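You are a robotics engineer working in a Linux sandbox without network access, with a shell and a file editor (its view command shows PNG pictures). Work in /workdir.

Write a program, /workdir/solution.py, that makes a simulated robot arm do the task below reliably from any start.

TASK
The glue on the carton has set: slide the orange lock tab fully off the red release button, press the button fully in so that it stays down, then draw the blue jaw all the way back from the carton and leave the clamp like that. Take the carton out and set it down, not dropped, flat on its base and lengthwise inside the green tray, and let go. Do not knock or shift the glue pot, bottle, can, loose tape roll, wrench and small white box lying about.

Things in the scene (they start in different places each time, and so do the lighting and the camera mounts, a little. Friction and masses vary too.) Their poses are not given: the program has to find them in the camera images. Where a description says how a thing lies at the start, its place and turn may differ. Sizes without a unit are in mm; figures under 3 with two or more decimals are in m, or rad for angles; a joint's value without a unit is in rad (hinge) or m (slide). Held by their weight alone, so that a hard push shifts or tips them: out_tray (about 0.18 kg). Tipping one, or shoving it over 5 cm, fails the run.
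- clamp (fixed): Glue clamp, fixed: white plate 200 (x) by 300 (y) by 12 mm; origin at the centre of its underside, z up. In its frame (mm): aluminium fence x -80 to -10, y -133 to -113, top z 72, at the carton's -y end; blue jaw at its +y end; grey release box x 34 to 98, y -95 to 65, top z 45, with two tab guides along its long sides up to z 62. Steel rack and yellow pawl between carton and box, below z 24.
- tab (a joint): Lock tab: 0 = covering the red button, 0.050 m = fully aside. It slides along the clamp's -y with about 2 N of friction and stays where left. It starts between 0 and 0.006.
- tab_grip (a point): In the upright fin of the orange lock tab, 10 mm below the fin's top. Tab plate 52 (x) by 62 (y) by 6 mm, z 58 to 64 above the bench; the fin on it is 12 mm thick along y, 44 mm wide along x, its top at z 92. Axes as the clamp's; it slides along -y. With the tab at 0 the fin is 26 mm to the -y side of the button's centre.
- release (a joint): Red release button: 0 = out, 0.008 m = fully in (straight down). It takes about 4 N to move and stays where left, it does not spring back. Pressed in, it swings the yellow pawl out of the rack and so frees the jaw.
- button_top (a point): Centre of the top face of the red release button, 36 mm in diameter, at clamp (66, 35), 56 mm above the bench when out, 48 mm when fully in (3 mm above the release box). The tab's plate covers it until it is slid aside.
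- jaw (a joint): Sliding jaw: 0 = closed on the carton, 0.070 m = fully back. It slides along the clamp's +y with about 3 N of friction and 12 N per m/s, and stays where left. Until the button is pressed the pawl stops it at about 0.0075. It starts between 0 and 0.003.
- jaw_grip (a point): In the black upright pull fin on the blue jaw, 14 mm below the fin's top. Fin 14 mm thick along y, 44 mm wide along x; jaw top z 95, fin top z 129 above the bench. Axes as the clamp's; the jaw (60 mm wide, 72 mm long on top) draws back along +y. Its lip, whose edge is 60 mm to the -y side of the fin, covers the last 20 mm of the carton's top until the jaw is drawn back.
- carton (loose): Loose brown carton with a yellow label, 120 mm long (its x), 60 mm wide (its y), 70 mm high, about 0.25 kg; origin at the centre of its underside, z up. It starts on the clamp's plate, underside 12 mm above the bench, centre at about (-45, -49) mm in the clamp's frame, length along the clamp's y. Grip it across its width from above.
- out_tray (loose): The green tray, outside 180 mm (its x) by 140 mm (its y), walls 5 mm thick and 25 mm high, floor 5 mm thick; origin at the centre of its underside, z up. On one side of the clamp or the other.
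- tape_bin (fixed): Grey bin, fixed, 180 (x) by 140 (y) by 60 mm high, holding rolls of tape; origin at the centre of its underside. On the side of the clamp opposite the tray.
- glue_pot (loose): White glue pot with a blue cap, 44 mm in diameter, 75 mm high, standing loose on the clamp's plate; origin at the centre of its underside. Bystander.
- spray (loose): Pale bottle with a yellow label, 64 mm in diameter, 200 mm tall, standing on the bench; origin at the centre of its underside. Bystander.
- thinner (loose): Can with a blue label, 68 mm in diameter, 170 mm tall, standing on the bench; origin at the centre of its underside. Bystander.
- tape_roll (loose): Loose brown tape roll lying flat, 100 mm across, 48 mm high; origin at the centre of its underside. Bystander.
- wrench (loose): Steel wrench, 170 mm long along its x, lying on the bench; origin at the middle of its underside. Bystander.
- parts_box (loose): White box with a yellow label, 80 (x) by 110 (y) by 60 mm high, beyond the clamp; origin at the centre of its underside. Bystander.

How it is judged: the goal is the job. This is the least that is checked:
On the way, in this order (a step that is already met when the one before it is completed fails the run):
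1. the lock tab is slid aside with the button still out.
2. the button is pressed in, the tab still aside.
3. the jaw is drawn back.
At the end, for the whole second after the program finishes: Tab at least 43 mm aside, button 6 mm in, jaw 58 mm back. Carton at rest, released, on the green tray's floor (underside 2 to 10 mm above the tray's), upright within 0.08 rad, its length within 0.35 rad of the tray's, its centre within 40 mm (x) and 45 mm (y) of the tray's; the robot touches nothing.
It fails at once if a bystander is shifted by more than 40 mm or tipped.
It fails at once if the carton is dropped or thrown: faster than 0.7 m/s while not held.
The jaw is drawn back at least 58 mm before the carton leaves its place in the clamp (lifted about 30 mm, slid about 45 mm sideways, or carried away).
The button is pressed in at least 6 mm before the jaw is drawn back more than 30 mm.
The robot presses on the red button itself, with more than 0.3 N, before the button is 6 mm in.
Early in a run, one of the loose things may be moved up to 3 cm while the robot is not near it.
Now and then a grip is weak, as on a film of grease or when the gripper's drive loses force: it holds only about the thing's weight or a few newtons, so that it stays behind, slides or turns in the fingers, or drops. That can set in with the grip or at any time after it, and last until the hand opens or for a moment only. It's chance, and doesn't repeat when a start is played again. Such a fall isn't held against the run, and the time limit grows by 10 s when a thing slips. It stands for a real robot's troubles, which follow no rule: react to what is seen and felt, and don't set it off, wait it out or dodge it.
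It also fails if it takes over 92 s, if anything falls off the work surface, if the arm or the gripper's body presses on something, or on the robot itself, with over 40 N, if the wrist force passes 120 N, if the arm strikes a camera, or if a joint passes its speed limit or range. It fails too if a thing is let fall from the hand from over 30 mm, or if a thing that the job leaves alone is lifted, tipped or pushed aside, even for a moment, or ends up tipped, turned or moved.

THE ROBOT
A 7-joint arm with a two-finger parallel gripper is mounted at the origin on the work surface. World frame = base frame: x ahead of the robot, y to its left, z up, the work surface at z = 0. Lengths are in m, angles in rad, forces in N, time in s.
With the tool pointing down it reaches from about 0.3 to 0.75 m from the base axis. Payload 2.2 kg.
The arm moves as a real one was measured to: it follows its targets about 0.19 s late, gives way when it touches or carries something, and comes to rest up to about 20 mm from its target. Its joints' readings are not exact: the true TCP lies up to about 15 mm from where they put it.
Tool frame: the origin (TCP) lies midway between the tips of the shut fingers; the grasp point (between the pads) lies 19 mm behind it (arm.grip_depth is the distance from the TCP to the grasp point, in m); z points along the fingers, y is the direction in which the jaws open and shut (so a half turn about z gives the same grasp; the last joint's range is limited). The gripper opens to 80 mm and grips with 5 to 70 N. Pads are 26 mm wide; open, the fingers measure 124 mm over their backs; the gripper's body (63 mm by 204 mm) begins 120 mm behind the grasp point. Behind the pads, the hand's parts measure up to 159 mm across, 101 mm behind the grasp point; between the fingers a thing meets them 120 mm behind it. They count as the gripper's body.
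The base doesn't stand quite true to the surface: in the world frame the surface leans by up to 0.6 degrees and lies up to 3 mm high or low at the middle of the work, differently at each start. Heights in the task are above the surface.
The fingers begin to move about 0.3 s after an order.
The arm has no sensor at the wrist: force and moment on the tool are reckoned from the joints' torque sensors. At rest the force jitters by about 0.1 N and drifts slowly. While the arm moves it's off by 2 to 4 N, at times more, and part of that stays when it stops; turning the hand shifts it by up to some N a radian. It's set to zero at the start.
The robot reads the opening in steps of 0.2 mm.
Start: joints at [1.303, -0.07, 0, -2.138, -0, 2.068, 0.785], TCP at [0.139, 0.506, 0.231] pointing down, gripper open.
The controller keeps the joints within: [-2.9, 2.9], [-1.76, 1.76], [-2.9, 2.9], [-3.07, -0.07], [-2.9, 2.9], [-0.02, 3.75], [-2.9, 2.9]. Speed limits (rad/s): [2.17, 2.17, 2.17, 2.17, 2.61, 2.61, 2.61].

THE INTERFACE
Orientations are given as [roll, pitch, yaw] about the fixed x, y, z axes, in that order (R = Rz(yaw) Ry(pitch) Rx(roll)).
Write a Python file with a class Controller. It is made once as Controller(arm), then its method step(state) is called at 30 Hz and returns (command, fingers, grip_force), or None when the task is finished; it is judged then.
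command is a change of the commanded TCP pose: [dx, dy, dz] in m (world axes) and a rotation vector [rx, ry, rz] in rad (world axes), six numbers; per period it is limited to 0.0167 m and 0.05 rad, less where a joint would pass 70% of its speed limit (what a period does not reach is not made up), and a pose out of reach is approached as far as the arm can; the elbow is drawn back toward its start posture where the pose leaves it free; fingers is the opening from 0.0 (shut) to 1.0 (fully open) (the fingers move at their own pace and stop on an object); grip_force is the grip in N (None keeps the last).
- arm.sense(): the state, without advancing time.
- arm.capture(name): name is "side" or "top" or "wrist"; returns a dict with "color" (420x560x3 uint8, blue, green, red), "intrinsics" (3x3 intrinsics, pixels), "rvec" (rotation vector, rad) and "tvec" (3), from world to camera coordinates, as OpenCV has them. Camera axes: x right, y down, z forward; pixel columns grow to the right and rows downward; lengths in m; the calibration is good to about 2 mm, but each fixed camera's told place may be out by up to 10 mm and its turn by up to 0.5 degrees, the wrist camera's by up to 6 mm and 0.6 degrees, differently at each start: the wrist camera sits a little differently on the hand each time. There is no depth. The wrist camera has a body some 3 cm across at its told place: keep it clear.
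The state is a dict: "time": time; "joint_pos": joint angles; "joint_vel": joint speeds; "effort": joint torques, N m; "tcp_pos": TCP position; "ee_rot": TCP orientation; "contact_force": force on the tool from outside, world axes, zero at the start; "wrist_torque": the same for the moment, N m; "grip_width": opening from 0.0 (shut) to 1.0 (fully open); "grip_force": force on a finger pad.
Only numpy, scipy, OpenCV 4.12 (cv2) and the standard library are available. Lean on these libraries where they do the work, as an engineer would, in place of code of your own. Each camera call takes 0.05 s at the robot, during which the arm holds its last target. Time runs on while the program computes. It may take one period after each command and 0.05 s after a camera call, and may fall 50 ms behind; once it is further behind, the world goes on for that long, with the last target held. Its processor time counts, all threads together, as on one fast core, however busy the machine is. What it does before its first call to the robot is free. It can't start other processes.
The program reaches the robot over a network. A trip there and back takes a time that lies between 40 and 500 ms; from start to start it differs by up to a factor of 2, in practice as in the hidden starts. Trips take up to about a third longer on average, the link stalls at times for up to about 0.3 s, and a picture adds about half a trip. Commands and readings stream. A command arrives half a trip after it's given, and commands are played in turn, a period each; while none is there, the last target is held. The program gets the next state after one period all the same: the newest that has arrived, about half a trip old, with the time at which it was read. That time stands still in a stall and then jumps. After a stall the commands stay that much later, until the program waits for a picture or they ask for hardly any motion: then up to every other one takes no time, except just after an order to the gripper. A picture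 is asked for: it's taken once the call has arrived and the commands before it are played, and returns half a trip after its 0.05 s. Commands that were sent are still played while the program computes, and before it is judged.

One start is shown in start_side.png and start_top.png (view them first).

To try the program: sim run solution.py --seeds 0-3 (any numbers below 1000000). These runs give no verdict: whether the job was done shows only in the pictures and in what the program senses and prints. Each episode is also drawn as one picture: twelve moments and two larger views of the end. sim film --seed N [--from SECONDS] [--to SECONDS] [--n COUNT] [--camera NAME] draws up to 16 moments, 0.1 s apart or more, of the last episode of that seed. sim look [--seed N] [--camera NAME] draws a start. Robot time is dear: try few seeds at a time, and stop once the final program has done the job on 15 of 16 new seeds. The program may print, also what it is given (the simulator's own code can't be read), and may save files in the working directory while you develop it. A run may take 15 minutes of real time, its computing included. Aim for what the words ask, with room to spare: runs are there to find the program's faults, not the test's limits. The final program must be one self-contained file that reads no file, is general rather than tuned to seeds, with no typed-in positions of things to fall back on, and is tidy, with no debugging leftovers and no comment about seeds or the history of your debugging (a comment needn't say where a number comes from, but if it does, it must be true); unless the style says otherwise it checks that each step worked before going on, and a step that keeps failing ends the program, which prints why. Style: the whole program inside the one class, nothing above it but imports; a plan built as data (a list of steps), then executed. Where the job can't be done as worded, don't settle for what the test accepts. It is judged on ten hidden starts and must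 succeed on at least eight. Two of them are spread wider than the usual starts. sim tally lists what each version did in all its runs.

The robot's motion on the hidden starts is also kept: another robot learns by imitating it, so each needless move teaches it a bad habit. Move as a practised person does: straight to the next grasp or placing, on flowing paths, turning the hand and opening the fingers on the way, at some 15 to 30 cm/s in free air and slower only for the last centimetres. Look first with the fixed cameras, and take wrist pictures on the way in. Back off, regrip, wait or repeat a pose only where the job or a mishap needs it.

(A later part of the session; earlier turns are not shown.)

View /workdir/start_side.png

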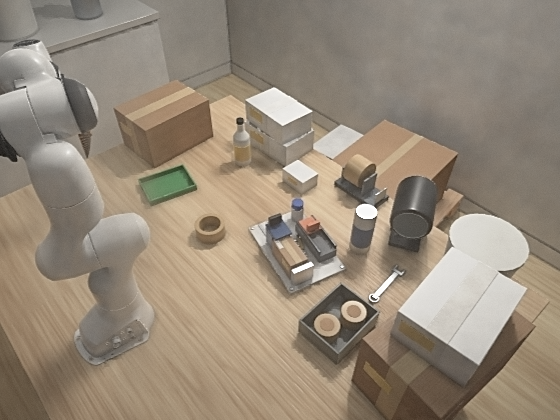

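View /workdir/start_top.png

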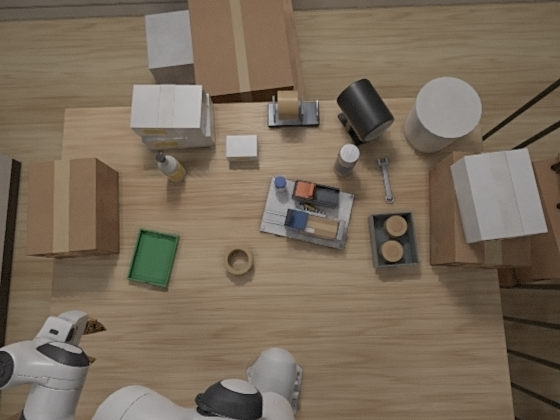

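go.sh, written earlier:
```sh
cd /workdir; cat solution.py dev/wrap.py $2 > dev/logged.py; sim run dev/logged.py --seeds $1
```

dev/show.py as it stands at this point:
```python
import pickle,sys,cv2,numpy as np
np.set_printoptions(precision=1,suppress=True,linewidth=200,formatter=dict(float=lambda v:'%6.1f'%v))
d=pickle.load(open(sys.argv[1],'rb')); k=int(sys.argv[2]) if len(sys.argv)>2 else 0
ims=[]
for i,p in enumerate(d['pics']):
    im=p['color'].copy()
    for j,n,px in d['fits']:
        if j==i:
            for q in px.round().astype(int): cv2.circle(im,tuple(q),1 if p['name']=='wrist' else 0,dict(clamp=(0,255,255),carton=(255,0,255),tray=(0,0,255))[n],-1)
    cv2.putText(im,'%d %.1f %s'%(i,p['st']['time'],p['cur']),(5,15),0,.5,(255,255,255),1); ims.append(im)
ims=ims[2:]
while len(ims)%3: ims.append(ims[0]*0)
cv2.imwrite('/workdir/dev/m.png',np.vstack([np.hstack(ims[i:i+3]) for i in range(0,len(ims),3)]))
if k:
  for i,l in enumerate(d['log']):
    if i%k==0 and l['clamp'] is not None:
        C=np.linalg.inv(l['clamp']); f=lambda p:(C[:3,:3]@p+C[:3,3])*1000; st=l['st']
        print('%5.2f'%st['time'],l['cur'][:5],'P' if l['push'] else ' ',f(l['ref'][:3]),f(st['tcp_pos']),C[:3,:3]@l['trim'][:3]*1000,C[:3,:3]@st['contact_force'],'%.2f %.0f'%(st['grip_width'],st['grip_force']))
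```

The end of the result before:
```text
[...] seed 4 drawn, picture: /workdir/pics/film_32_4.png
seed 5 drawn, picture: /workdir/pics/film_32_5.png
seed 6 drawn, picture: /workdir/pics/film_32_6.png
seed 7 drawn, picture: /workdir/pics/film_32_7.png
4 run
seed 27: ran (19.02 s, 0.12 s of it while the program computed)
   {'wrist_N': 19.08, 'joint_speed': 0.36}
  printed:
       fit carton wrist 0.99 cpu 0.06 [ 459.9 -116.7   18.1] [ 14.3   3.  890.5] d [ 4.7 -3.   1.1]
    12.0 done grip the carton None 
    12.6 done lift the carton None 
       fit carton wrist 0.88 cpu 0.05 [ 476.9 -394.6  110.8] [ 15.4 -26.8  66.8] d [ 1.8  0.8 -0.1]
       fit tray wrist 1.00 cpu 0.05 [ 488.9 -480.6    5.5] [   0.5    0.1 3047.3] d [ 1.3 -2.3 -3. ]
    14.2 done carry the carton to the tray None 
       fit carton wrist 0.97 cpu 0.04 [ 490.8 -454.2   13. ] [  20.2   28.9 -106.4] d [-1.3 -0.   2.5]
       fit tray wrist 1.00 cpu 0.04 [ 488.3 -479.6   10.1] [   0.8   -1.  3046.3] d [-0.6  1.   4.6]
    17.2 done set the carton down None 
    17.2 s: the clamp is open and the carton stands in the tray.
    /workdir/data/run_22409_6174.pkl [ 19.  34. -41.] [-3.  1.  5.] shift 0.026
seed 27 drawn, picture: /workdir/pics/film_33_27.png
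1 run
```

```bash
cd /workdir; python3 - <<'E'
import pickle,cv2,numpy as np
d=pickle.load(open('data/run_22353_1932.pkl','rb')); ims=[]
for i,p in enumerate(d['pics']):
    if 5<i<15:
        im=p['color'].copy()
        for j,n,px in d['fits']:
            if j==i and n=='carton':
                for q in px.round().astype(int): cv2.circle(im,tuple(q),1,(255,0,255),-1)
        cv2.putText(im,'%.1f %s'%(p['st']['time'],p['cur']),(5,15),0,.5,(255,255,255),1); ims.append(im)
cv2.imwrite('dev/m.png',np.vstack([np.hstack(ims[i:i+3]) for i in range(0,9,3)]))
E
sim film --seed 4 --from 22.5 --to 28 --n 12 --camera side; python3 dev/show.py data/run_22331_1931.pkl 4 >dev/t.txt; grep tip dev/t.txt; python3 - <<'E'
import pickle,cv2,numpy as np
d=pickle.load(open('/workdir/data/run_22353_1932.pkl','rb')); ims=[]
for i,p in enumerate(d['pics']):
    if 5<i<15:
        im=p['color'].copy()
        for j,n,px in d['fits']:
            if j==i and n=='carton':
                for q in px.round().astype(int): cv2.circle(im,tuple(q),1,(255,0,255),-1)
        cv2.putText(im,'%.1f %s'%(p['st']['time'],p['cur']),(5,15),0,.5,(255,255,255),1); ims.append(im)
cv2.imwrite('/workdir/dev/m.png',np.vstack([np.hstack(ims[i:i+3]) for i in range(0,9,3)]))
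E
```

View /workdir/dev/m.png

View /workdir/pics/film_32_7.png

```text
picture: /workdir/pics/part_1_4.png
22.22 tip t   [-241.6  -22.1   32.4] [-240.7  -22.9   31.6] [   2.4    0.4    0.6] [   2.9    3.8    1.0] 0.96 0
22.36 tip t   [-241.5  -22.0   40.5] [-240.7  -22.9   31.6] [   2.3    0.5    0.7] [   2.9    4.0    1.1] 1.00 0
22.48 tip t   [-241.2  -21.9   59.2] [-240.5  -23.1   31.9] [   2.2    0.6    0.7] [   2.7    4.1    0.6] 1.00 0
22.77 tip t   [-241.2  -21.4   80.7] [-242.3  -24.0   57.2] [   2.2    0.8    0.7] [   2.6    4.3    0.1] 1.00 0
22.91 tip t   [-240.4  -18.6   95.1] [-239.1  -25.5   75.9] [   2.1    1.2    0.6] [   4.3    3.5   -0.1] 1.00 0
23.03 tip t   [-236.1  -11.8   94.2] [-240.3  -23.7   85.7] [   1.9    1.6    0.6] [   3.0    3.8    0.5] 1.00 0
23.17 tip t   [-230.6   -3.8   86.8] [-239.8  -20.6   96.1] [   1.8    1.9    0.5] [   2.0    2.5    0.1] 0.96 0
23.31 tip t   [-227.6    0.5   82.6] [-234.3  -14.5   98.2] [   1.5    2.1    0.2] [   0.7    3.3    1.3] 0.79 0
23.44 tip t   [-227.1    1.2   81.9] [-230.3   -5.4   91.9] [   1.1    2.0   -0.1] [   3.6    3.1    0.8] 0.63 0
23.57 tip t   [-227.1    1.2   81.9] [-227.1    1.1   84.6] [   1.0    1.9   -0.4] [   3.3    2.9   -0.3] 0.46 0
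23.70 tip t   [-227.1    1.2   81.9] [-227.1    2.5   80.9] [   0.9    1.7   -0.4] [   1.5    3.2   -0.3] 0.31 0
23.84 tip t   [-227.1    1.2   81.5] [-227.1    2.5   80.3] [   0.9    1.6   -0.2] [   1.9    3.3    0.2] 0.13 0
23.97 tip t   [-227.2    1.2   78.8] [-226.9    2.4   80.3] [   0.9    1.4   -0.2] [   1.7    3.8    0.5] 0.02 0
24.11 tip t   [-227.2    1.1   73.8] [-226.6    2.2   80.3] [   0.8    1.3   -0.2] [   1.6    3.2    0.4] 0.01 0
24.23 tip t   [-227.3    1.1   68.5] [-226.4    2.2   79.1] [   0.8    1.1   -0.2] [   1.7    2.9    1.1] 0.01 0
24.37 tip t   [-227.4    1.1   63.1] [-226.5    2.5   75.3] [   0.6    0.9   -0.2] [   2.4    4.9    0.4] 0.01 0
24.50 tip t P [-227.5    1.0   57.7] [-226.9    2.5   69.7] [   0.6    0.9   -0.2] [   3.0    3.8   -1.1] 0.01 0
24.63 tip t P [-227.5    1.0   52.3] [-227.3    2.1   63.9] [   0.6    0.9   -0.2] [   3.8    3.7   -0.1] 0.01 0
24.77 tip t P [-227.1    1.8   61.0] [-226.8    1.6   61.6] [   0.6    0.9   -0.2] [   1.4    5.4   10.6] 0.01 5
24.90 tip t P [-227.2    1.7   58.7] [-226.1    1.1   61.8] [   0.6    0.9   -0.2] [   1.4    5.5    6.5] 0.01 3
25.03 tip t P [-226.1    3.2   55.5] [-226.0    1.1   61.9] [   0.6    0.9   -0.2] [   1.4    5.2    5.5] 0.01 3
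25.17 tip t P [-223.0    7.7   54.5] [-226.1    1.1   61.8] [   0.6    0.9   -0.2] [   1.4    4.9    5.5] 0.01 3
25.31 tip t P [-219.3   13.2   53.9] [-225.8    1.5   61.8] [   0.6    0.9   -0.2] [  -0.0    2.9    5.7] 0.01 3
25.44 tip t P [-215.6   18.6   52.6] [-224.0    4.1   61.9] [   0.6    0.9   -0.2] [   0.5    2.5    7.4] 0.01 4
25.57 tip t P [-212.1   23.8   50.4] [-220.7    8.8   62.0] [   0.6    0.9   -0.2] [   1.6    3.5    5.7] 0.01 3
25.70 tip t P [-208.8   28.8   47.4] [-216.2   15.2   61.2] [   0.6    0.9   -0.2] [   2.9    4.2    6.3] 0.01 3
25.83 tip t P [-205.7   33.5   43.8] [-211.4   22.0   59.3] [   0.6    0.9   -0.2] [   3.2    4.6    6.2] 0.01 3
25.98 tip t P [-202.9   37.7   39.4] [-206.0   28.6   55.8] [   0.6    0.9   -0.2] [   3.9    5.0    3.7] 0.01 2
26.10 tip t P [-200.4   41.4   34.4] [-202.5   33.1   50.7] [   0.6    0.9   -0.2] [   4.5    4.1    3.0] 0.01 1
26.23 tip t P [-198.0   45.0   30.2] [-200.8   36.9   43.7] [   0.6    0.9   -0.2] [   3.5    3.3    0.5] 0.01 0
26.37 tip t P [-195.0   49.4   29.6] [-199.5   40.3   36.6] [   0.6    0.9   -0.2] [   2.6    4.1   -0.6] 0.01 0
26.51 tip t P [-191.6   54.5   31.7] [-197.3   44.2   31.0] [   0.6    0.9   -0.2] [   2.2    3.6   -0.5] 0.01 0
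26.63 tip t P [-188.1   59.6   34.0] [-194.7   48.3   29.6] [   0.6    0.9   -0.2] [   2.6    3.9   -0.3] 0.01 0
26.77 tip t P [-184.6   64.8   36.4] [-190.2   53.5   31.0] [   0.6    0.9   -0.2] [   2.9    4.3   -0.2] 0.01 0
```

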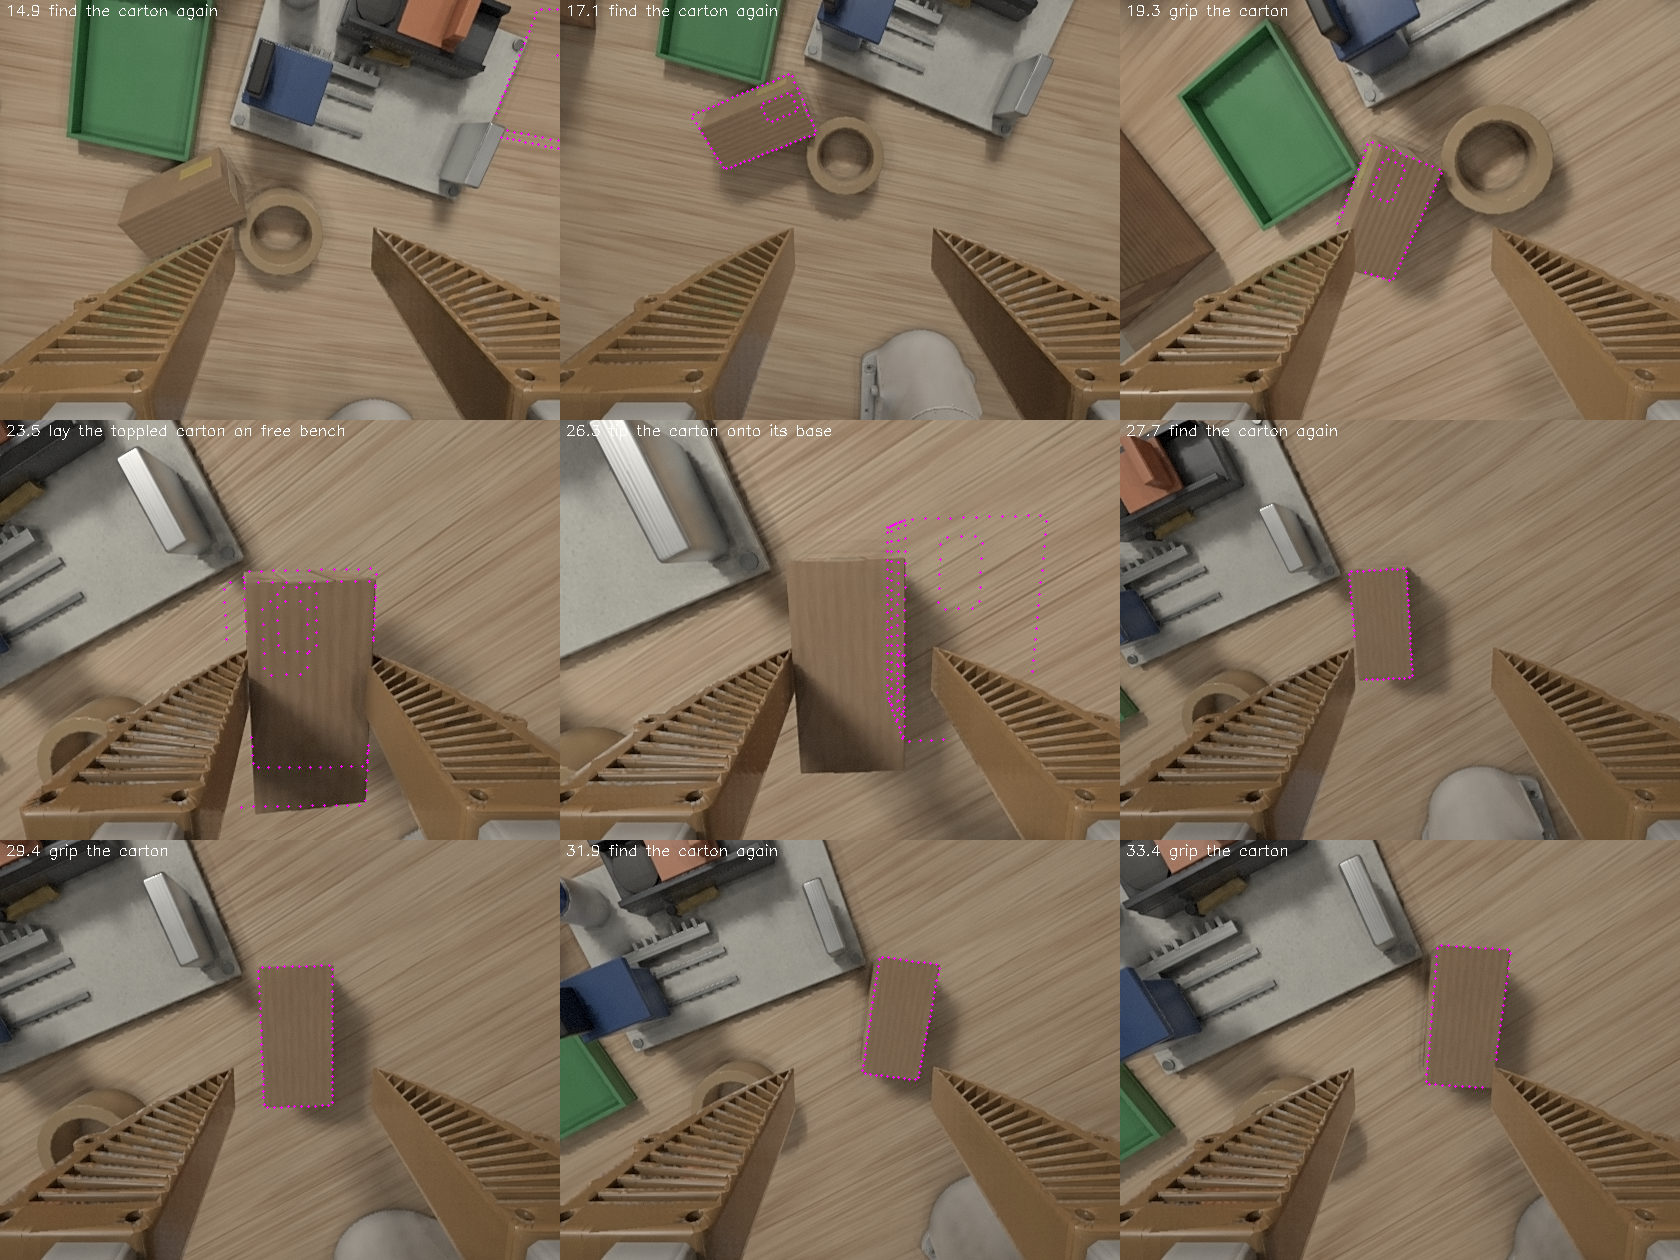

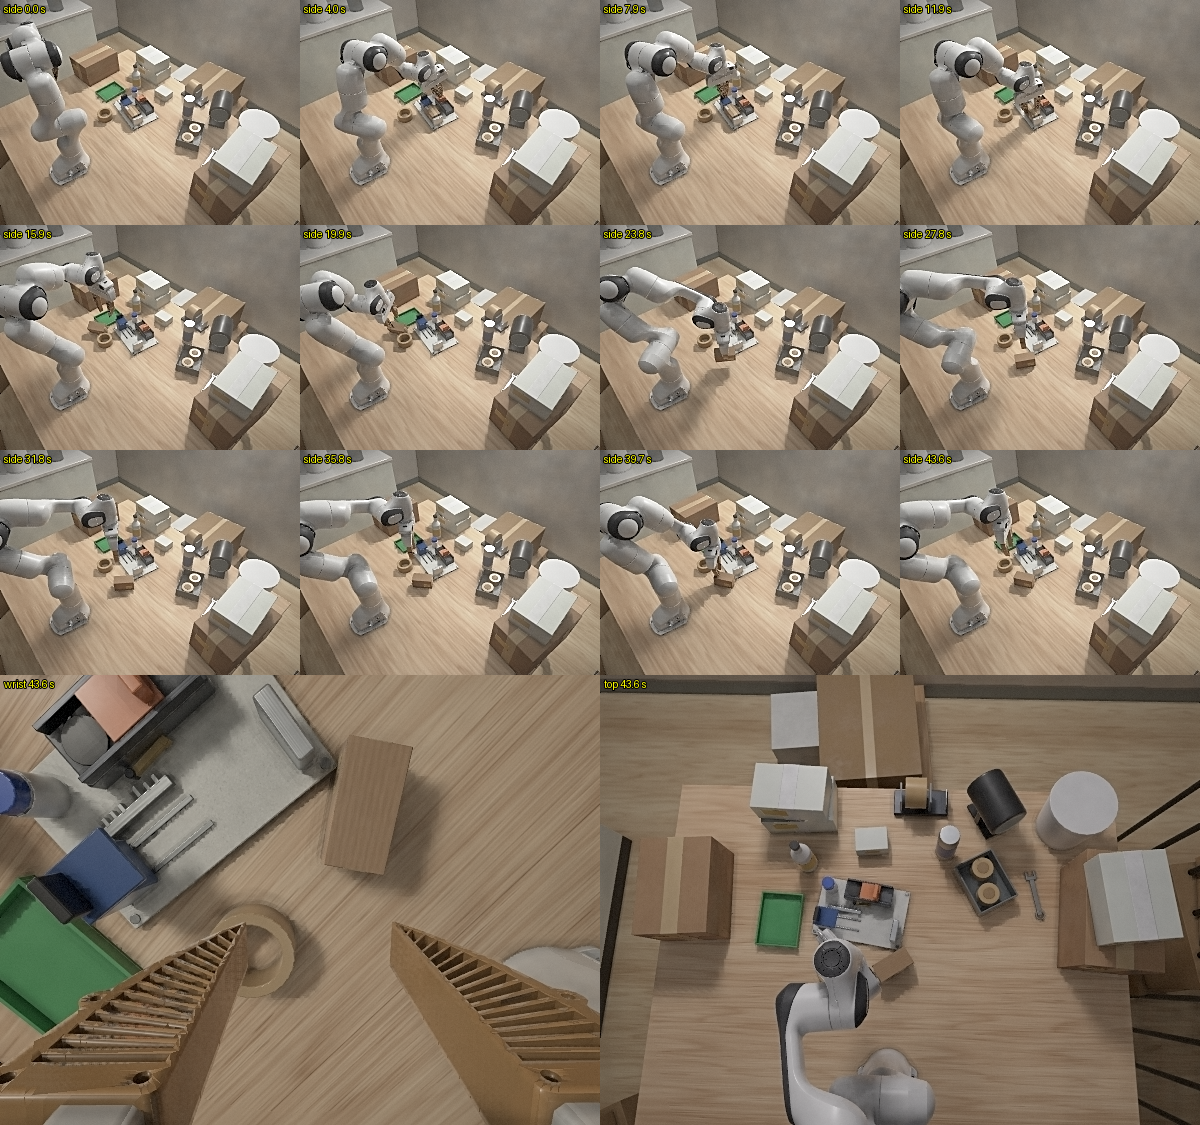

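```bash
cd /workdir && cat -n solution.py | sed -n 1,470p
```

```bash
cd /workdir && cat -n solution.py | sed -n 470,1000p
```

```bash
cd /workdir && cat dev/go.sh dev/drop.py dev/ed.py dev/show.py; cat dev/logged.py | tail -80; sim tally
```

```text
     1	from collections import deque
     2	from itertools import product
     3	from types import SimpleNamespace
     4	
     5	import cv2
     6	import numpy as np
     7	from scipy.ndimage import distance_transform_edt, maximum_filter
     8	from scipy.optimize import least_squares
     9	from scipy.spatial.transform import Rotation
    10	from scipy.stats import qmc
    11	
    12	
    13	class Controller:
    14	    """Unlocks the glue clamp and sets its carton down in the tray.
    15	
    16	    Things are modelled as coloured boxes and fitted to the pictures. The shut
    17	    fingertips work the tab, the button and the jaw, each to its end stop.
    18	    Poses of things are 4x4 matrices; poses of the hand are
    19	    [x, y, z, roll, pitch, yaw]. Shapes and places on a thing are in mm.
    20	    """
    21	
    22	    DT = 1 / 30
    23	    FAST, MEDIUM, SLOW = 0.28, 0.17, 0.1    # m/s
    24	    TURN_RATE = 1.1                         # rad/s
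    25	    TRIM_RATE = 1.0                         # 1/s
    26	    LEAN = 0.22         # rad: keeps the hand's far end clear of tall things beyond the clamp
    27	    GRIP_FORCE, FIRMEST_GRIP = 40.0, 70.0   # N
    28	    HAND_REACH = 0.114  # m: half the hand's width, with a margin
    29	    MOST_SHIFT = 0.026  # m from the tray's middle that the carton may be set, to make room for the hand
    30	    CARTON_SEEN = 0.65  # share of the carton's edges that a picture must confirm
    31	    TRIES = 5
    32	
    33	    # The arm's links (a, d, alpha; modified Denavit-Hartenberg), and its servo as fitted to recorded
    34	    # moves: springs and dampers at the joints and at the flange, joint friction, and sag (N m).
    35	    LINKS = [(0, 0.333, 0), (0, 0, -90), (0, 0.316, 90), (0.0825, 0, 90),
    36	             (-0.0825, 0.384, -90), (0, 0, 90), (0.088, 0, 90)]
    37	    FLANGE_DEPTH = 0.205
    38	    JOINT_SPRINGS, FLANGE_SPRINGS = np.diag([40, 30, 50, 25, 35, 25, 10]), np.diag([420] * 3 + [15] * 3)
    39	    JOINT_DAMPERS, FLANGE_DAMPERS = np.diag([4, 6, 5, 5, 3, 2, 1]), np.diag([40] * 3 + [2] * 3)
    40	    FRICTION = np.array([0.5, 1.2, 0.75, 1.05, 0.65, 0.75, 0.43])
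    41	    SAG = np.array([0, -0.8, 0, 0.55, 0, 0.15, 0])
    42	    LAG = 0.1           # s: the part of the servo's lag that is the same in every direction
    43	
    44	    # Blue, green, red.
    45	    COLOURS = dict(bench=(105, 135, 160), white=(150, 158, 162), grey=(66, 66, 66),
    46	                   black=(50, 52, 52), steel=(118, 120, 120), orange=(75, 105, 180),
    47	                   blue=(115, 82, 62), brown=(90, 115, 148), tape=(105, 138, 158),
    48	                   yellow=(80, 145, 175), green=(65, 110, 55))
    49	    # x from, x to, y from, y to, z from, z to, colour, the slide that carries the box.
    50	    SHAPES = dict(
    51	        clamp=[(-100, 100, -150, 150, 0, 12, "white", None),
    52	               (-79, -11, -132, -114, 12, 72, "steel", None),
    53	               (34, 98, -95, 65, 12, 45, "grey", None),
    54	               (34, 40, -90, 60, 45, 62, "grey", None),
    55	               (92, 98, -90, 60, 45, 62, "grey", None),
    56	               (40, 92, -1, 61, 58, 64, "orange", "tab"),
    57	               (44, 88, 3, 15, 64, 92, "orange", "tab"),
    58	               (-70, -20, 12, 62, 12, 89, "blue", "jaw"),
    59	               (-75, -15, -9, 63, 89, 95, "blue", "jaw"),
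    60	               (-67, -23, 44, 58, 95, 129, "black", "jaw")],
    61	        carton=[(-60, 60, -30, 30, 0, 70, "brown", None),
    62	                (-60, 60, -10.5, 10.5, 70, 70.2, "tape", None),
    63	                (11, 46.5, 13, 27.3, 70, 70.2, "white", None),
    64	                (-51, -15, -30.2, 30.2, 31.5, 52.5, "yellow", None)],
    65	        tray=[(-90, 90, -70, 70, 0, 5, "green", None),
    66	              (-90, 90, -70, -65, 5, 25, "green", None),
    67	              (-90, 90, 65, 70, 5, 25, "green", None),
    68	              (-90, -85, -70, 70, 5, 25, "green", None),
    69	              (85, 90, -70, 70, 5, 25, "green", None)])
    70	    CARTON_MIDDLE = np.array([0, 0, 0.035])
    71	    SLIDE_AXES = dict(tab=(0, -1, 0), jaw=(0, 1, 0))
    72	    # The finger on the tool's +y side, y counted from its pad: the outline that the
    73	    # wrist camera sees (back, tip, far edge of the pad), and corners that enclose it.
    74	    FINGER_OUTLINE = [((11.5, 30.5, -60), (12.2, 1.8, -2)),
    75	                      ((12.2, 0.3, -2), (-12.2, 0.3, -2)),
    76	                      ((-12.2, 0.3, -2), (-11.5, 0, -60))]
    77	    FINGER_HULL = [(x, y, z) for x in (-15, 15)
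    78	                   for y, z in ((-3, 2), (5, 2), (37, -60), (44, -125), (-3, -150), (44, -150))]
    79	
    80	    def __init__(self, arm):
    81	        cv2.setNumThreads(1)
    82	        self.arm = arm
    83	        # A step is skipped unless "when" holds; a "detour" is run only when another step leads to it.
    84	        # A step that works leads to "then", or to the next. One that fails is tried again, from
    85	        # "redo_from" if it has one and the hand is empty.
    86	        find = "find the carton again"
    87	        self.plan = [
    88	            dict(name="find the clamp and the tray", do=self.survey),
    89	            dict(name="reach over the clamp", do=self.reach_clamp),
    90	            dict(name="slide the tab aside", do=self.slide_tab),
    91	            dict(name="press the button", do=self.press_button),
    92	            dict(name="draw the jaw back", do=self.draw_jaw, redo_from="press the button"),
    93	            dict(name=find, do=self.find_carton, detour=True),
    94	            dict(name="grip the carton", do=self.grip_carton, redo_from=find,
    95	                 when=lambda: not self.in_tray() and not self.can_be_tipped()),
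    96	            dict(name="lift the carton", do=self.lift_carton, redo_from="grip the carton",
    97	                 when=lambda: self.holding),
    98	            dict(name="lay the toppled carton on free bench", do=self.lay_aside, redo_from=find,
    99	                 when=lambda: self.holding and not self.upright()),
   100	            dict(name="tip the carton onto its base", do=self.tip_carton, redo_from=find, then=find,
   101	                 when=lambda: not self.upright()),
   102	            dict(name="carry the carton to the tray", do=self.carry_carton, redo_from=find,
   103	                 when=lambda: self.holding),
   104	            dict(name="set the carton down", do=self.set_down, redo_from=find,
   105	                 when=lambda: self.holding),
   106	        ]
   107	        self.pose = {}
   108	        self.slide = dict(tab=0.003, jaw=0.0015)
   109	        self.scatter = qmc.Halton(2, scramble=False).random(450)
   110	        self.fingers, self.grip_force = 1.0, self.GRIP_FORCE
   111	        self.holding = False
   112	        self.tray_shift = None
   113	        self.twist = np.zeros(3)
   114	        self.top_offset = np.zeros(3)
   115	        self.state = None
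   116	        self.script = self.execute()
   117	
   118	    # ------------------------------------------------------------------ execution
   119	
   120	    def step(self, state):
   121	        if self.state is None:
   122	            self.start_motion(state)
   123	        self.state = state
   124	        command = next(self.script, None)
   125	        return None if command is None else (command, self.fingers, self.grip_force)
   126	
   127	    def execute(self):
   128	        """Runs the plan. A step yields commands and returns what went wrong, if anything."""
   129	        names = [step["name"] for step in self.plan]
   130	        tries = dict.fromkeys(names, 0)
   131	        index, led_to = 0, None
   132	        while index < len(self.plan):
   133	            step = self.plan[index]
   134	            name = step["name"]
   135	            index += 1
   136	            if (step.get("detour") and led_to != name) or not step.get("when", lambda: True)():
   137	                continue
   138	            tries[name] += 1
   139	            if tries[name] > self.TRIES:
   140	                print(f"Giving up: {self.TRIES} tries to {name} have not got the job done.")
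   141	                return
   142	            fault = yield from step["do"]()
   143	            if fault:
   144	                print(f"{self.state['time']:.1f} s: could not {name}: {fault}.")
   145	                led_to = name if self.holding else step.get("redo_from", name)
   146	            else:
   147	                led_to = step.get("then")
   148	            if led_to:
   149	                index = names.index(led_to)
   150	        print(f"{self.state['time']:.1f} s: the clamp is open and the carton stands in the tray.")
   151	
   152	    # ---------------------------------------------------------------------- steps
   153	
   154	    def survey(self):
   155	        yield self.tick()
   156	        if not self.calibrate_wrist():
   157	            return "the wrist camera does not show the fingertips"
   158	        top = self.look("top")
   159	        for name, redness in (("clamp", 1), ("tray", -1)):
   160	            self.search(name, top, self.colour_peaks(name, top, redness))
   161	            self.search(name, top, self.nearby(self.pose[name], 0.018, 0.006))
   162	            if name == "clamp":
   163	                self.seat_carton()
   164	            if self.fit(name, top, height=0.001, tilt=0.002) < 0.4:
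   165	                return f"the top camera does not show the {name}"
   166	        self.first_top = top
   167	
   168	    def reach_clamp(self):
   169	        self.fingers = 1.0
   170	        yield from self.travel([self.at_clamp(20, 100, 205, lean=0.5)], self.FAST)
   171	        yield from self.travel([self.at_clamp(35, 80, 180, lean=0.7)], self.MEDIUM)
   172	        view = self.look("wrist")
   173	        level = self.pose["clamp"]
   174	        self.search("clamp", view, self.nearby(level, 0.048, 0.008))
   175	        self.seat_carton()
   176	        if self.fit("clamp", view, height=0.015, tilt=0.03) < 0.4:
   177	            self.pose["clamp"] = level
   178	            return "the wrist camera does not show the clamp"
   179	        # The clamp is level and the top camera has its heading, so any other turn seen from the
   180	        # wrist is an error in the hand's readings. What shift remains is put on the top camera.
   181	        seen, tips = self.pose["clamp"], view.hand[:3, 3]
   182	        twist = Rotation.from_matrix(level[:3, :3] @ seen[:3, :3].T)
   183	        self.twist = Rotation.from_euler("z", -np.arctan2(tips[1], tips[0])).apply(twist.as_rotvec())
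   184	        self.trim[3:] -= twist.as_rotvec()
   185	        self.top_offset = tips + twist.apply(seen[:3, 3] - tips) - level[:3, 3]
   186	        self.pose["clamp"] = level.copy()
   187	        self.pose["clamp"][:3, 3] += self.top_offset
   188	        self.pose["tray"][:3, 3] += self.top_offset
   189	        self.first_top.extrinsics = self.first_top.extrinsics @ self.moved_by(*-self.top_offset)
   190	        self.seat_carton()
   191	
   192	    def slide_tab(self):
   193	        self.fingers = 0.0
   194	        yield from self.travel([self.raised_to(0.115), self.at_clamp(66, 48, 115, lean=1)], self.MEDIUM)
   195	        yield from self.travel([self.at_clamp(66, 46, 79, lean=1)], self.SLOW)
   196	        yield from self.hold(1.0, until=lambda: self.state["grip_width"] < 0.7)
   197	        stopped = yield from self.push(self.at_clamp(66, -22, 79, lean=1), self.SLOW, force=6)
   198	        self.slide["tab"] = np.clip(0.028 - self.tips_on_clamp()[1], 0, 0.05) if stopped else 0.003
   199	        self.refit_clamp(self.look("wrist"))
   200	        if self.slide["tab"] < 0.046:
   201	            return f"it is only {self.slide['tab'] * 1000:.0f} mm aside"
   202	
   203	    def press_button(self):
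   204	        if self.tips_on_clamp()[0] < 0.03:
   205	            back_from_jaw = [self.at_clamp(-45, 14, 115), self.at_clamp(50, 30, 115, lean=1)]
   206	            yield from self.travel(back_from_jaw, self.MEDIUM)
   207	        yield from self.travel([self.at_clamp(66, 37, 79, lean=1)], self.MEDIUM)
   208	        if not (yield from self.push(self.at_clamp(66, 37, 48, lean=1), 0.06, force=9)):
   209	            return "the fingertips met no end stop"
   210	        if self.tips_on_clamp()[2] > 0.052 and self.button_shows(self.look("wrist")):
   211	            return "it still stands out"
   212	
   213	    def draw_jaw(self):
   214	        yield from self.travel([self.at_clamp(64, 33, 85, lean=1), self.at_clamp(15, 16, 118, lean=0.5),
   215	                                self.at_clamp(-45, 14, 112)], self.MEDIUM)
   216	        stopped = yield from self.push(self.at_clamp(-45, 101, 110), self.SLOW, force=8)
   217	        drawn = self.tips_on_clamp()[1] - 0.032
   218	        if not stopped or drawn > 0.085:
   219	            yield from self.travel([self.raised_to(0.15), self.at_clamp(-45, 14, 150)], self.MEDIUM)
   220	            return "the fingertips missed its fin"
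   221	        self.slide["jaw"] = np.clip(drawn, 0, 0.07)
   222	        if drawn < 0.065:
   223	            return f"it stopped {drawn * 1000:.0f} mm back"
   224	
   225	    def find_carton(self):
   226	        self.open_hand()
   227	        spot = self.pose["carton"][:2, 3].copy()
   228	        yaw = self.goal[5]
   229	        for behind, height in ((0.06, 0.23), (0.15, 0.29), (-0.05, 0.29)):
   230	            place = spot - behind * np.array([np.cos(yaw), np.sin(yaw)])
   231	            place *= np.clip(np.linalg.norm(place), 0.33, 0.7) / np.linalg.norm(place)
   232	            yield from self.travel([self.raised_to(0.15), np.r_[place, height, np.pi, 0, yaw]], self.MEDIUM)
   233	            yield from self.hold(0.5)
   234	            view = self.look("wrist")
   235	            if self.best_fit(view, self.fallen_poses(view, spot), tilt=0.03) > self.CARTON_SEEN:
   236	                self.refit_tray(view)
   237	                return None
   238	        self.pose["carton"] = self.moved_by(*spot, 0)
   239	        return "the wrist camera does not show it lying on a long face"
   240	
   241	    def grip_carton(self):
   242	        if not (yield from self.inspect_carton()):
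   243	            return "it is not where it was"
   244	        frame, _, height = self.lying()
   245	        baseline = self.state["contact_force"][2]
   246	
   247	        def bumped():
   248	            return self.state["contact_force"][2] - baseline > 6
   249	
   250	        way_down = [self.over(frame, height + 0.02), self.over(frame, 0.5 * height)]
   251	        yield from self.travel(way_down, self.SLOW, until=bumped)
   252	        yield from self.hold(0.1, until=bumped)
   253	        if bumped():
   254	            self.ease_off()
   255	            return "a fingertip came down on something"
   256	        self.fingers = 0.0
   257	        yield from self.hold(0.4)
   258	        if self.tray_shift is None:
   259	            self.choose_place(self.look("top"))
   260	        yield from self.hold(1.0, until=lambda: not self.weak() or self.lost())
   261	        if self.lost():
   262	            return "the fingers closed on nothing"
   263	        self.note_grip(np.linalg.inv(self.hand()) @ self.pose["carton"], pitch=0)
   264	        self.unslipped = self.in_hand[:3, :3]
   265	        self.underside = np.linalg.inv(self.pose["carton"]) @ self.lying()[0]
   266	        self.holding = True
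   267	
   268	    def lift_carton(self):
   269	        start = self.goal
   270	        lifted = self.way_to(self.destination())[0]
   271	        yield from self.travel([lifted], self.MEDIUM, until=lambda: self.weak() or self.lost())
   272	        if self.weak() or self.lost():
   273	            self.ease_off()
   274	            yield from self.travel([start], self.SLOW, until=self.lost)
   275	            yield from self.hold(0.3, until=self.lost)
   276	            yield from self.let_go()
   277	            return "the grip gave way"
   278	
   279	    def lay_aside(self):
   280	        return (yield from self.carry_carton()) or (yield from self.lower_carton())
   281	
   282	    def tip_carton(self):
   283	        """Presses on the upper face near the base and rolls the carton over the edge below."""
   284	        if not (yield from self.inspect_carton()):
   285	            return "it is not where it was"
   286	        if self.upright():
   287	            return None
   288	        frame, width, height = self.lying()
   289	        side = self.tipping_side()
   290	        edge = frame @ self.moved_by(0, side * width / 2, 0)
   291	
   292	        def on_arc(angle, radius):
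   293	            y, z = -0.008 * np.cos(angle) + radius * np.sin(angle), 0.008 * np.sin(angle) + radius * np.cos(angle)
   294	            return self.over(edge @ self.moved_by(0, side * y, 0), z)
   295	
   296	        self.fingers = 0.0
   297	        yield from self.travel([on_arc(0, height + 0.02)], self.SLOW)
   298	        yield from self.hold(1.5, until=lambda: self.state["grip_width"] < 0.3)
   299	        if not (yield from self.push(on_arc(0, height), 0.04, force=3)):
   300	            return "the fingertips missed it"
   301	        radius = self.apply(np.linalg.inv(edge), self.goal[:3])[2] - 0.007
   302	        self.trimming = False
   303	        yield from self.travel([on_arc(angle, radius) for angle in np.linspace(0, 1.2, 9)], 0.05)
   304	        yield from self.travel([on_arc(1.2, radius + 0.035)], 0.05)
   305	        self.trimming = True
   306	        self.pose["carton"][:3, 3] = edge[:3, 3]
   307	
   308	    def carry_carton(self):
   309	        way = self.way_to(self.destination())
   310	        yield from self.travel(way[1:-3], self.FAST, until=self.dropped)
   311	        yield from self.travel(way[-3:], self.MEDIUM, until=self.dropped)
   312	        if self.dropped():
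   313	            return "it slipped out of the fingers"
   314	        self.inspect_grip()
   315	
   316	    def set_down(self):
   317	        fault = yield from self.lower_carton()
   318	        if fault:
   319	            if self.holding:
   320	                self.tray_shift = 0.7 * self.MOST_SHIFT if self.tray_shift > 0.022 else self.MOST_SHIFT
   321	            return fault
   322	        yield from self.travel([self.goal + (0, 0, 0.1, 0, 0, 0)], self.MEDIUM)
   323	        yield from self.hold(0.4)
   324	        view = self.look("wrist")
   325	        seen = self.fit("carton", view, height=0.005, tilt=0.03) > self.CARTON_SEEN
   326	        self.refit_tray(view)
   327	        if not seen or not self.in_tray():
   328	            return "it does not stand in the tray"
   329	
   330	    # ------------------------------------------------------------------- handling
   331	
   332	    def inspect_carton(self):
   333	        """Brings the open hand over the carton and fits it anew; returns whether it is there."""
   334	        self.open_hand()
   335	        frame, _, height = self.lying()
   336	        way = [self.over(frame, height + 0.04)]
   337	        if self.goal[2] < frame[2, 3] + height:
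   338	            way.insert(0, self.raised_to(frame[2, 3] + height + 0.02))
   339	        yield from self.travel(way, self.MEDIUM)
   340	        yield from self.hold(1.0, until=lambda: self.state["grip_width"] > 0.7)
   341	        view = self.look("wrist")
   342	        before = self.pose["carton"]
   343	        if self.tray_shift is None:
   344	            self.refit_clamp(view)
   345	        if self.fit("carton", view, height=0.004, tilt=0.03) > self.CARTON_SEEN:
   346	            return True
   347	        self.pose["carton"] = before
   348	        return False
   349	
   350	    def inspect_grip(self):
   351	        """Looks whether the carton has slid or turned in the fingers, and at the tray below it."""
   352	        view = self.look("wrist")
   353	        expected = self.pose["carton"] = view.hand @ self.in_hand
   354	        if self.fit("carton", view, height=0.005, tilt=0.03) < self.CARTON_SEEN:
   355	            slips = [view.hand @ self.matrix(Rotation.from_euler("y", pitch), (0, 0, sink)) @ self.in_hand
   356	                     for pitch in np.arange(-0.6, 0.7, 0.2) for sink in (0, 0.013, 0.026)]
   357	            if self.best_fit(view, slips, tilt=0.1) < self.CARTON_SEEN:
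   358	                self.pose["carton"] = expected
   359	        held = np.linalg.inv(view.hand) @ self.pose["carton"]
   360	        pitch = Rotation.from_matrix(held[:3, :3] @ self.unslipped.T).as_rotvec()[1]
   361	        self.note_grip(held, pitch if abs(pitch) > 0.06 else 0)
   362	        self.mask(view, self.apply(self.pose["carton"], self.corners("carton") * 1.05))
   363	        self.refit_tray(view)
   364	
   365	    def lower_carton(self):
   366	        """Lowers the carton until it is felt to stand, and lets go only if it is right down."""
   367	        target = self.destination()
   368	        yield from self.travel([self.placing(target, 0.06), self.placing(target, 0.025)], self.SLOW,
   369	                               until=self.dropped)
   370	        yield from self.push(self.placing(target, 0), 0.05, force=4, until=self.dropped)
   371	        if self.dropped():
   372	            return "it slipped out of the fingers"
   373	
   374	        def off_floor():
   375	            self.pose["carton"] = self.hand() @ self.in_hand
   376	            ends = self.apply(self.pose["carton"] @ self.underside, np.array([(-0.06, 0, 0), (0.06, 0, 0)]))
   377	            return ends[:, 2].max() - target[2, 3] > 0.012
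   378	
   379	        if off_floor():
   380	            self.inspect_grip()
   381	        if off_floor():
   382	            yield from self.travel([self.goal + (0, 0, 0.02, 0, 0, 0)], self.SLOW)
   383	            return "it met something before it was down"
   384	        yield from self.let_go()
   385	
   386	    def open_hand(self):
   387	        self.fingers, self.grip_force, self.holding = 1.0, self.GRIP_FORCE, False
   388	
   389	    def let_go(self):
   390	        self.open_hand()
   391	        yield from self.hold(1.5, until=lambda: self.state["grip_force"] < 1)
   392	
   393	    def note_grip(self, held, pitch):
   394	        """The pads square the carton up between them: it can only slide and pitch there."""
   395	        pitched = Rotation.from_euler("y", pitch)
   396	        square = Rotation.from_matrix(pitched.inv().as_matrix() @ held[:3, :3])
   397	        options = Rotation.create_group("O")
   398	        rotation = pitched * options[np.argmin((options * square.inv()).magnitude())]
   399	        middle = self.apply(held, self.CARTON_MIDDLE) * (1, 0, 1)
   400	        self.in_hand = self.matrix(rotation, middle - rotation.apply(self.CARTON_MIDDLE))
   401	
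   402	    def lost(self):
   403	        return self.state["grip_width"] < 0.6
   404	
   405	    def weak(self):
   406	        return self.state["grip_force"] < 0.5 * self.GRIP_FORCE
   407	
   408	    def dropped(self):
   409	        """Squeezes harder if the grip is felt to weaken, and stops the hand if the carton has gone."""
   410	        if self.holding and self.weak():
   411	            self.grip_force = self.FIRMEST_GRIP
   412	        if self.holding and self.lost():
   413	            self.pose["carton"] = self.hand() @ self.in_hand
   414	            self.open_hand()
   415	            self.ease_off()
   416	        return not self.holding
   417	
   418	    # ------------------------------------------------------------ how the carton lies
   419	
   420	    def upright(self):
   421	        return self.pose["carton"][2, 2] > np.sqrt(0.5)
   422	
   423	    def lying(self):
   424	        """The carton as it lies: a frame in its lowest long face, z up, and its width and height."""
   425	        rotation = self.pose["carton"][:3, :3]
   426	        axis = 1 + np.argmax(np.abs(rotation[2, 1:]))
   427	        width, height = (0.06, 0.07) if axis == 2 else (0.07, 0.06)
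   428	        along, up = rotation[:, 0], rotation[:, axis] * np.sign(rotation[2, axis])
   429	        turn = Rotation.from_matrix(np.c_[along, np.cross(up, along), up])
   430	        if up[2] > np.cos(0.12):
   431	            turn = Rotation.from_euler("z", self.heading(rotation))
   432	        middle = self.apply(self.pose["carton"], self.CARTON_MIDDLE)
   433	        return self.matrix(turn, middle - turn.apply((0, 0, height / 2))), width, height
   434	
   435	    def in_tray(self):
   436	        pose = np.linalg.inv(self.pose["tray"]) @ self.pose["carton"]
   437	        return (np.all(np.abs(pose[:3, 3] - (0, 0, 0.005)) < (0.032, 0.04, 0.013))
   438	                and pose[2, 2] > np.cos(0.12) and abs(pose[0, 0]) > np.cos(0.25))
   439	
   440	    def tipping_side(self):
   441	        """Along the lying frame's y, the side that the carton's base faces."""
   442	        return -np.copysign(1, self.lying()[0][:3, 1] @ self.pose["carton"][:3, 2])
   443	
   444	    def can_be_tipped(self):
   445	        frame, width, _ = self.lying()
   446	        if self.upright() or frame[2, 2] < 0.999 or frame[2, 3] > self.pose["clamp"][2, 3] + 0.012:
   447	            return False
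   448	        spots, room = self.free_bench()
   449	        edge = self.apply(frame, np.array([0, self.tipping_side() * width / 2, 0]))
   450	        return room[np.argmin(np.linalg.norm(spots - edge, axis=1))] > 0.09
   451	
   452	    # --------------------------------------------------------------------- places
   453	
   454	    @staticmethod
   455	    def matrix(rotation, position):
   456	        pose = np.eye(4)
   457	        pose[:3, :3], pose[:3, 3] = rotation.as_matrix(), position
   458	        return pose
   459	
   460	    @staticmethod
   461	    def apply(pose, points):
   462	        return points @ pose[:3, :3].T + pose[:3, 3]
   463	
   464	    @staticmethod
   465	    def heading(pose):
   466	        return np.arctan2(pose[1, 0], pose[0, 0])
   467	
   468	    def planar(self, x, y, yaw, z=0.0):
   469	        return self.matrix(Rotation.from_euler("z", yaw), (x, y, z))
   470
```

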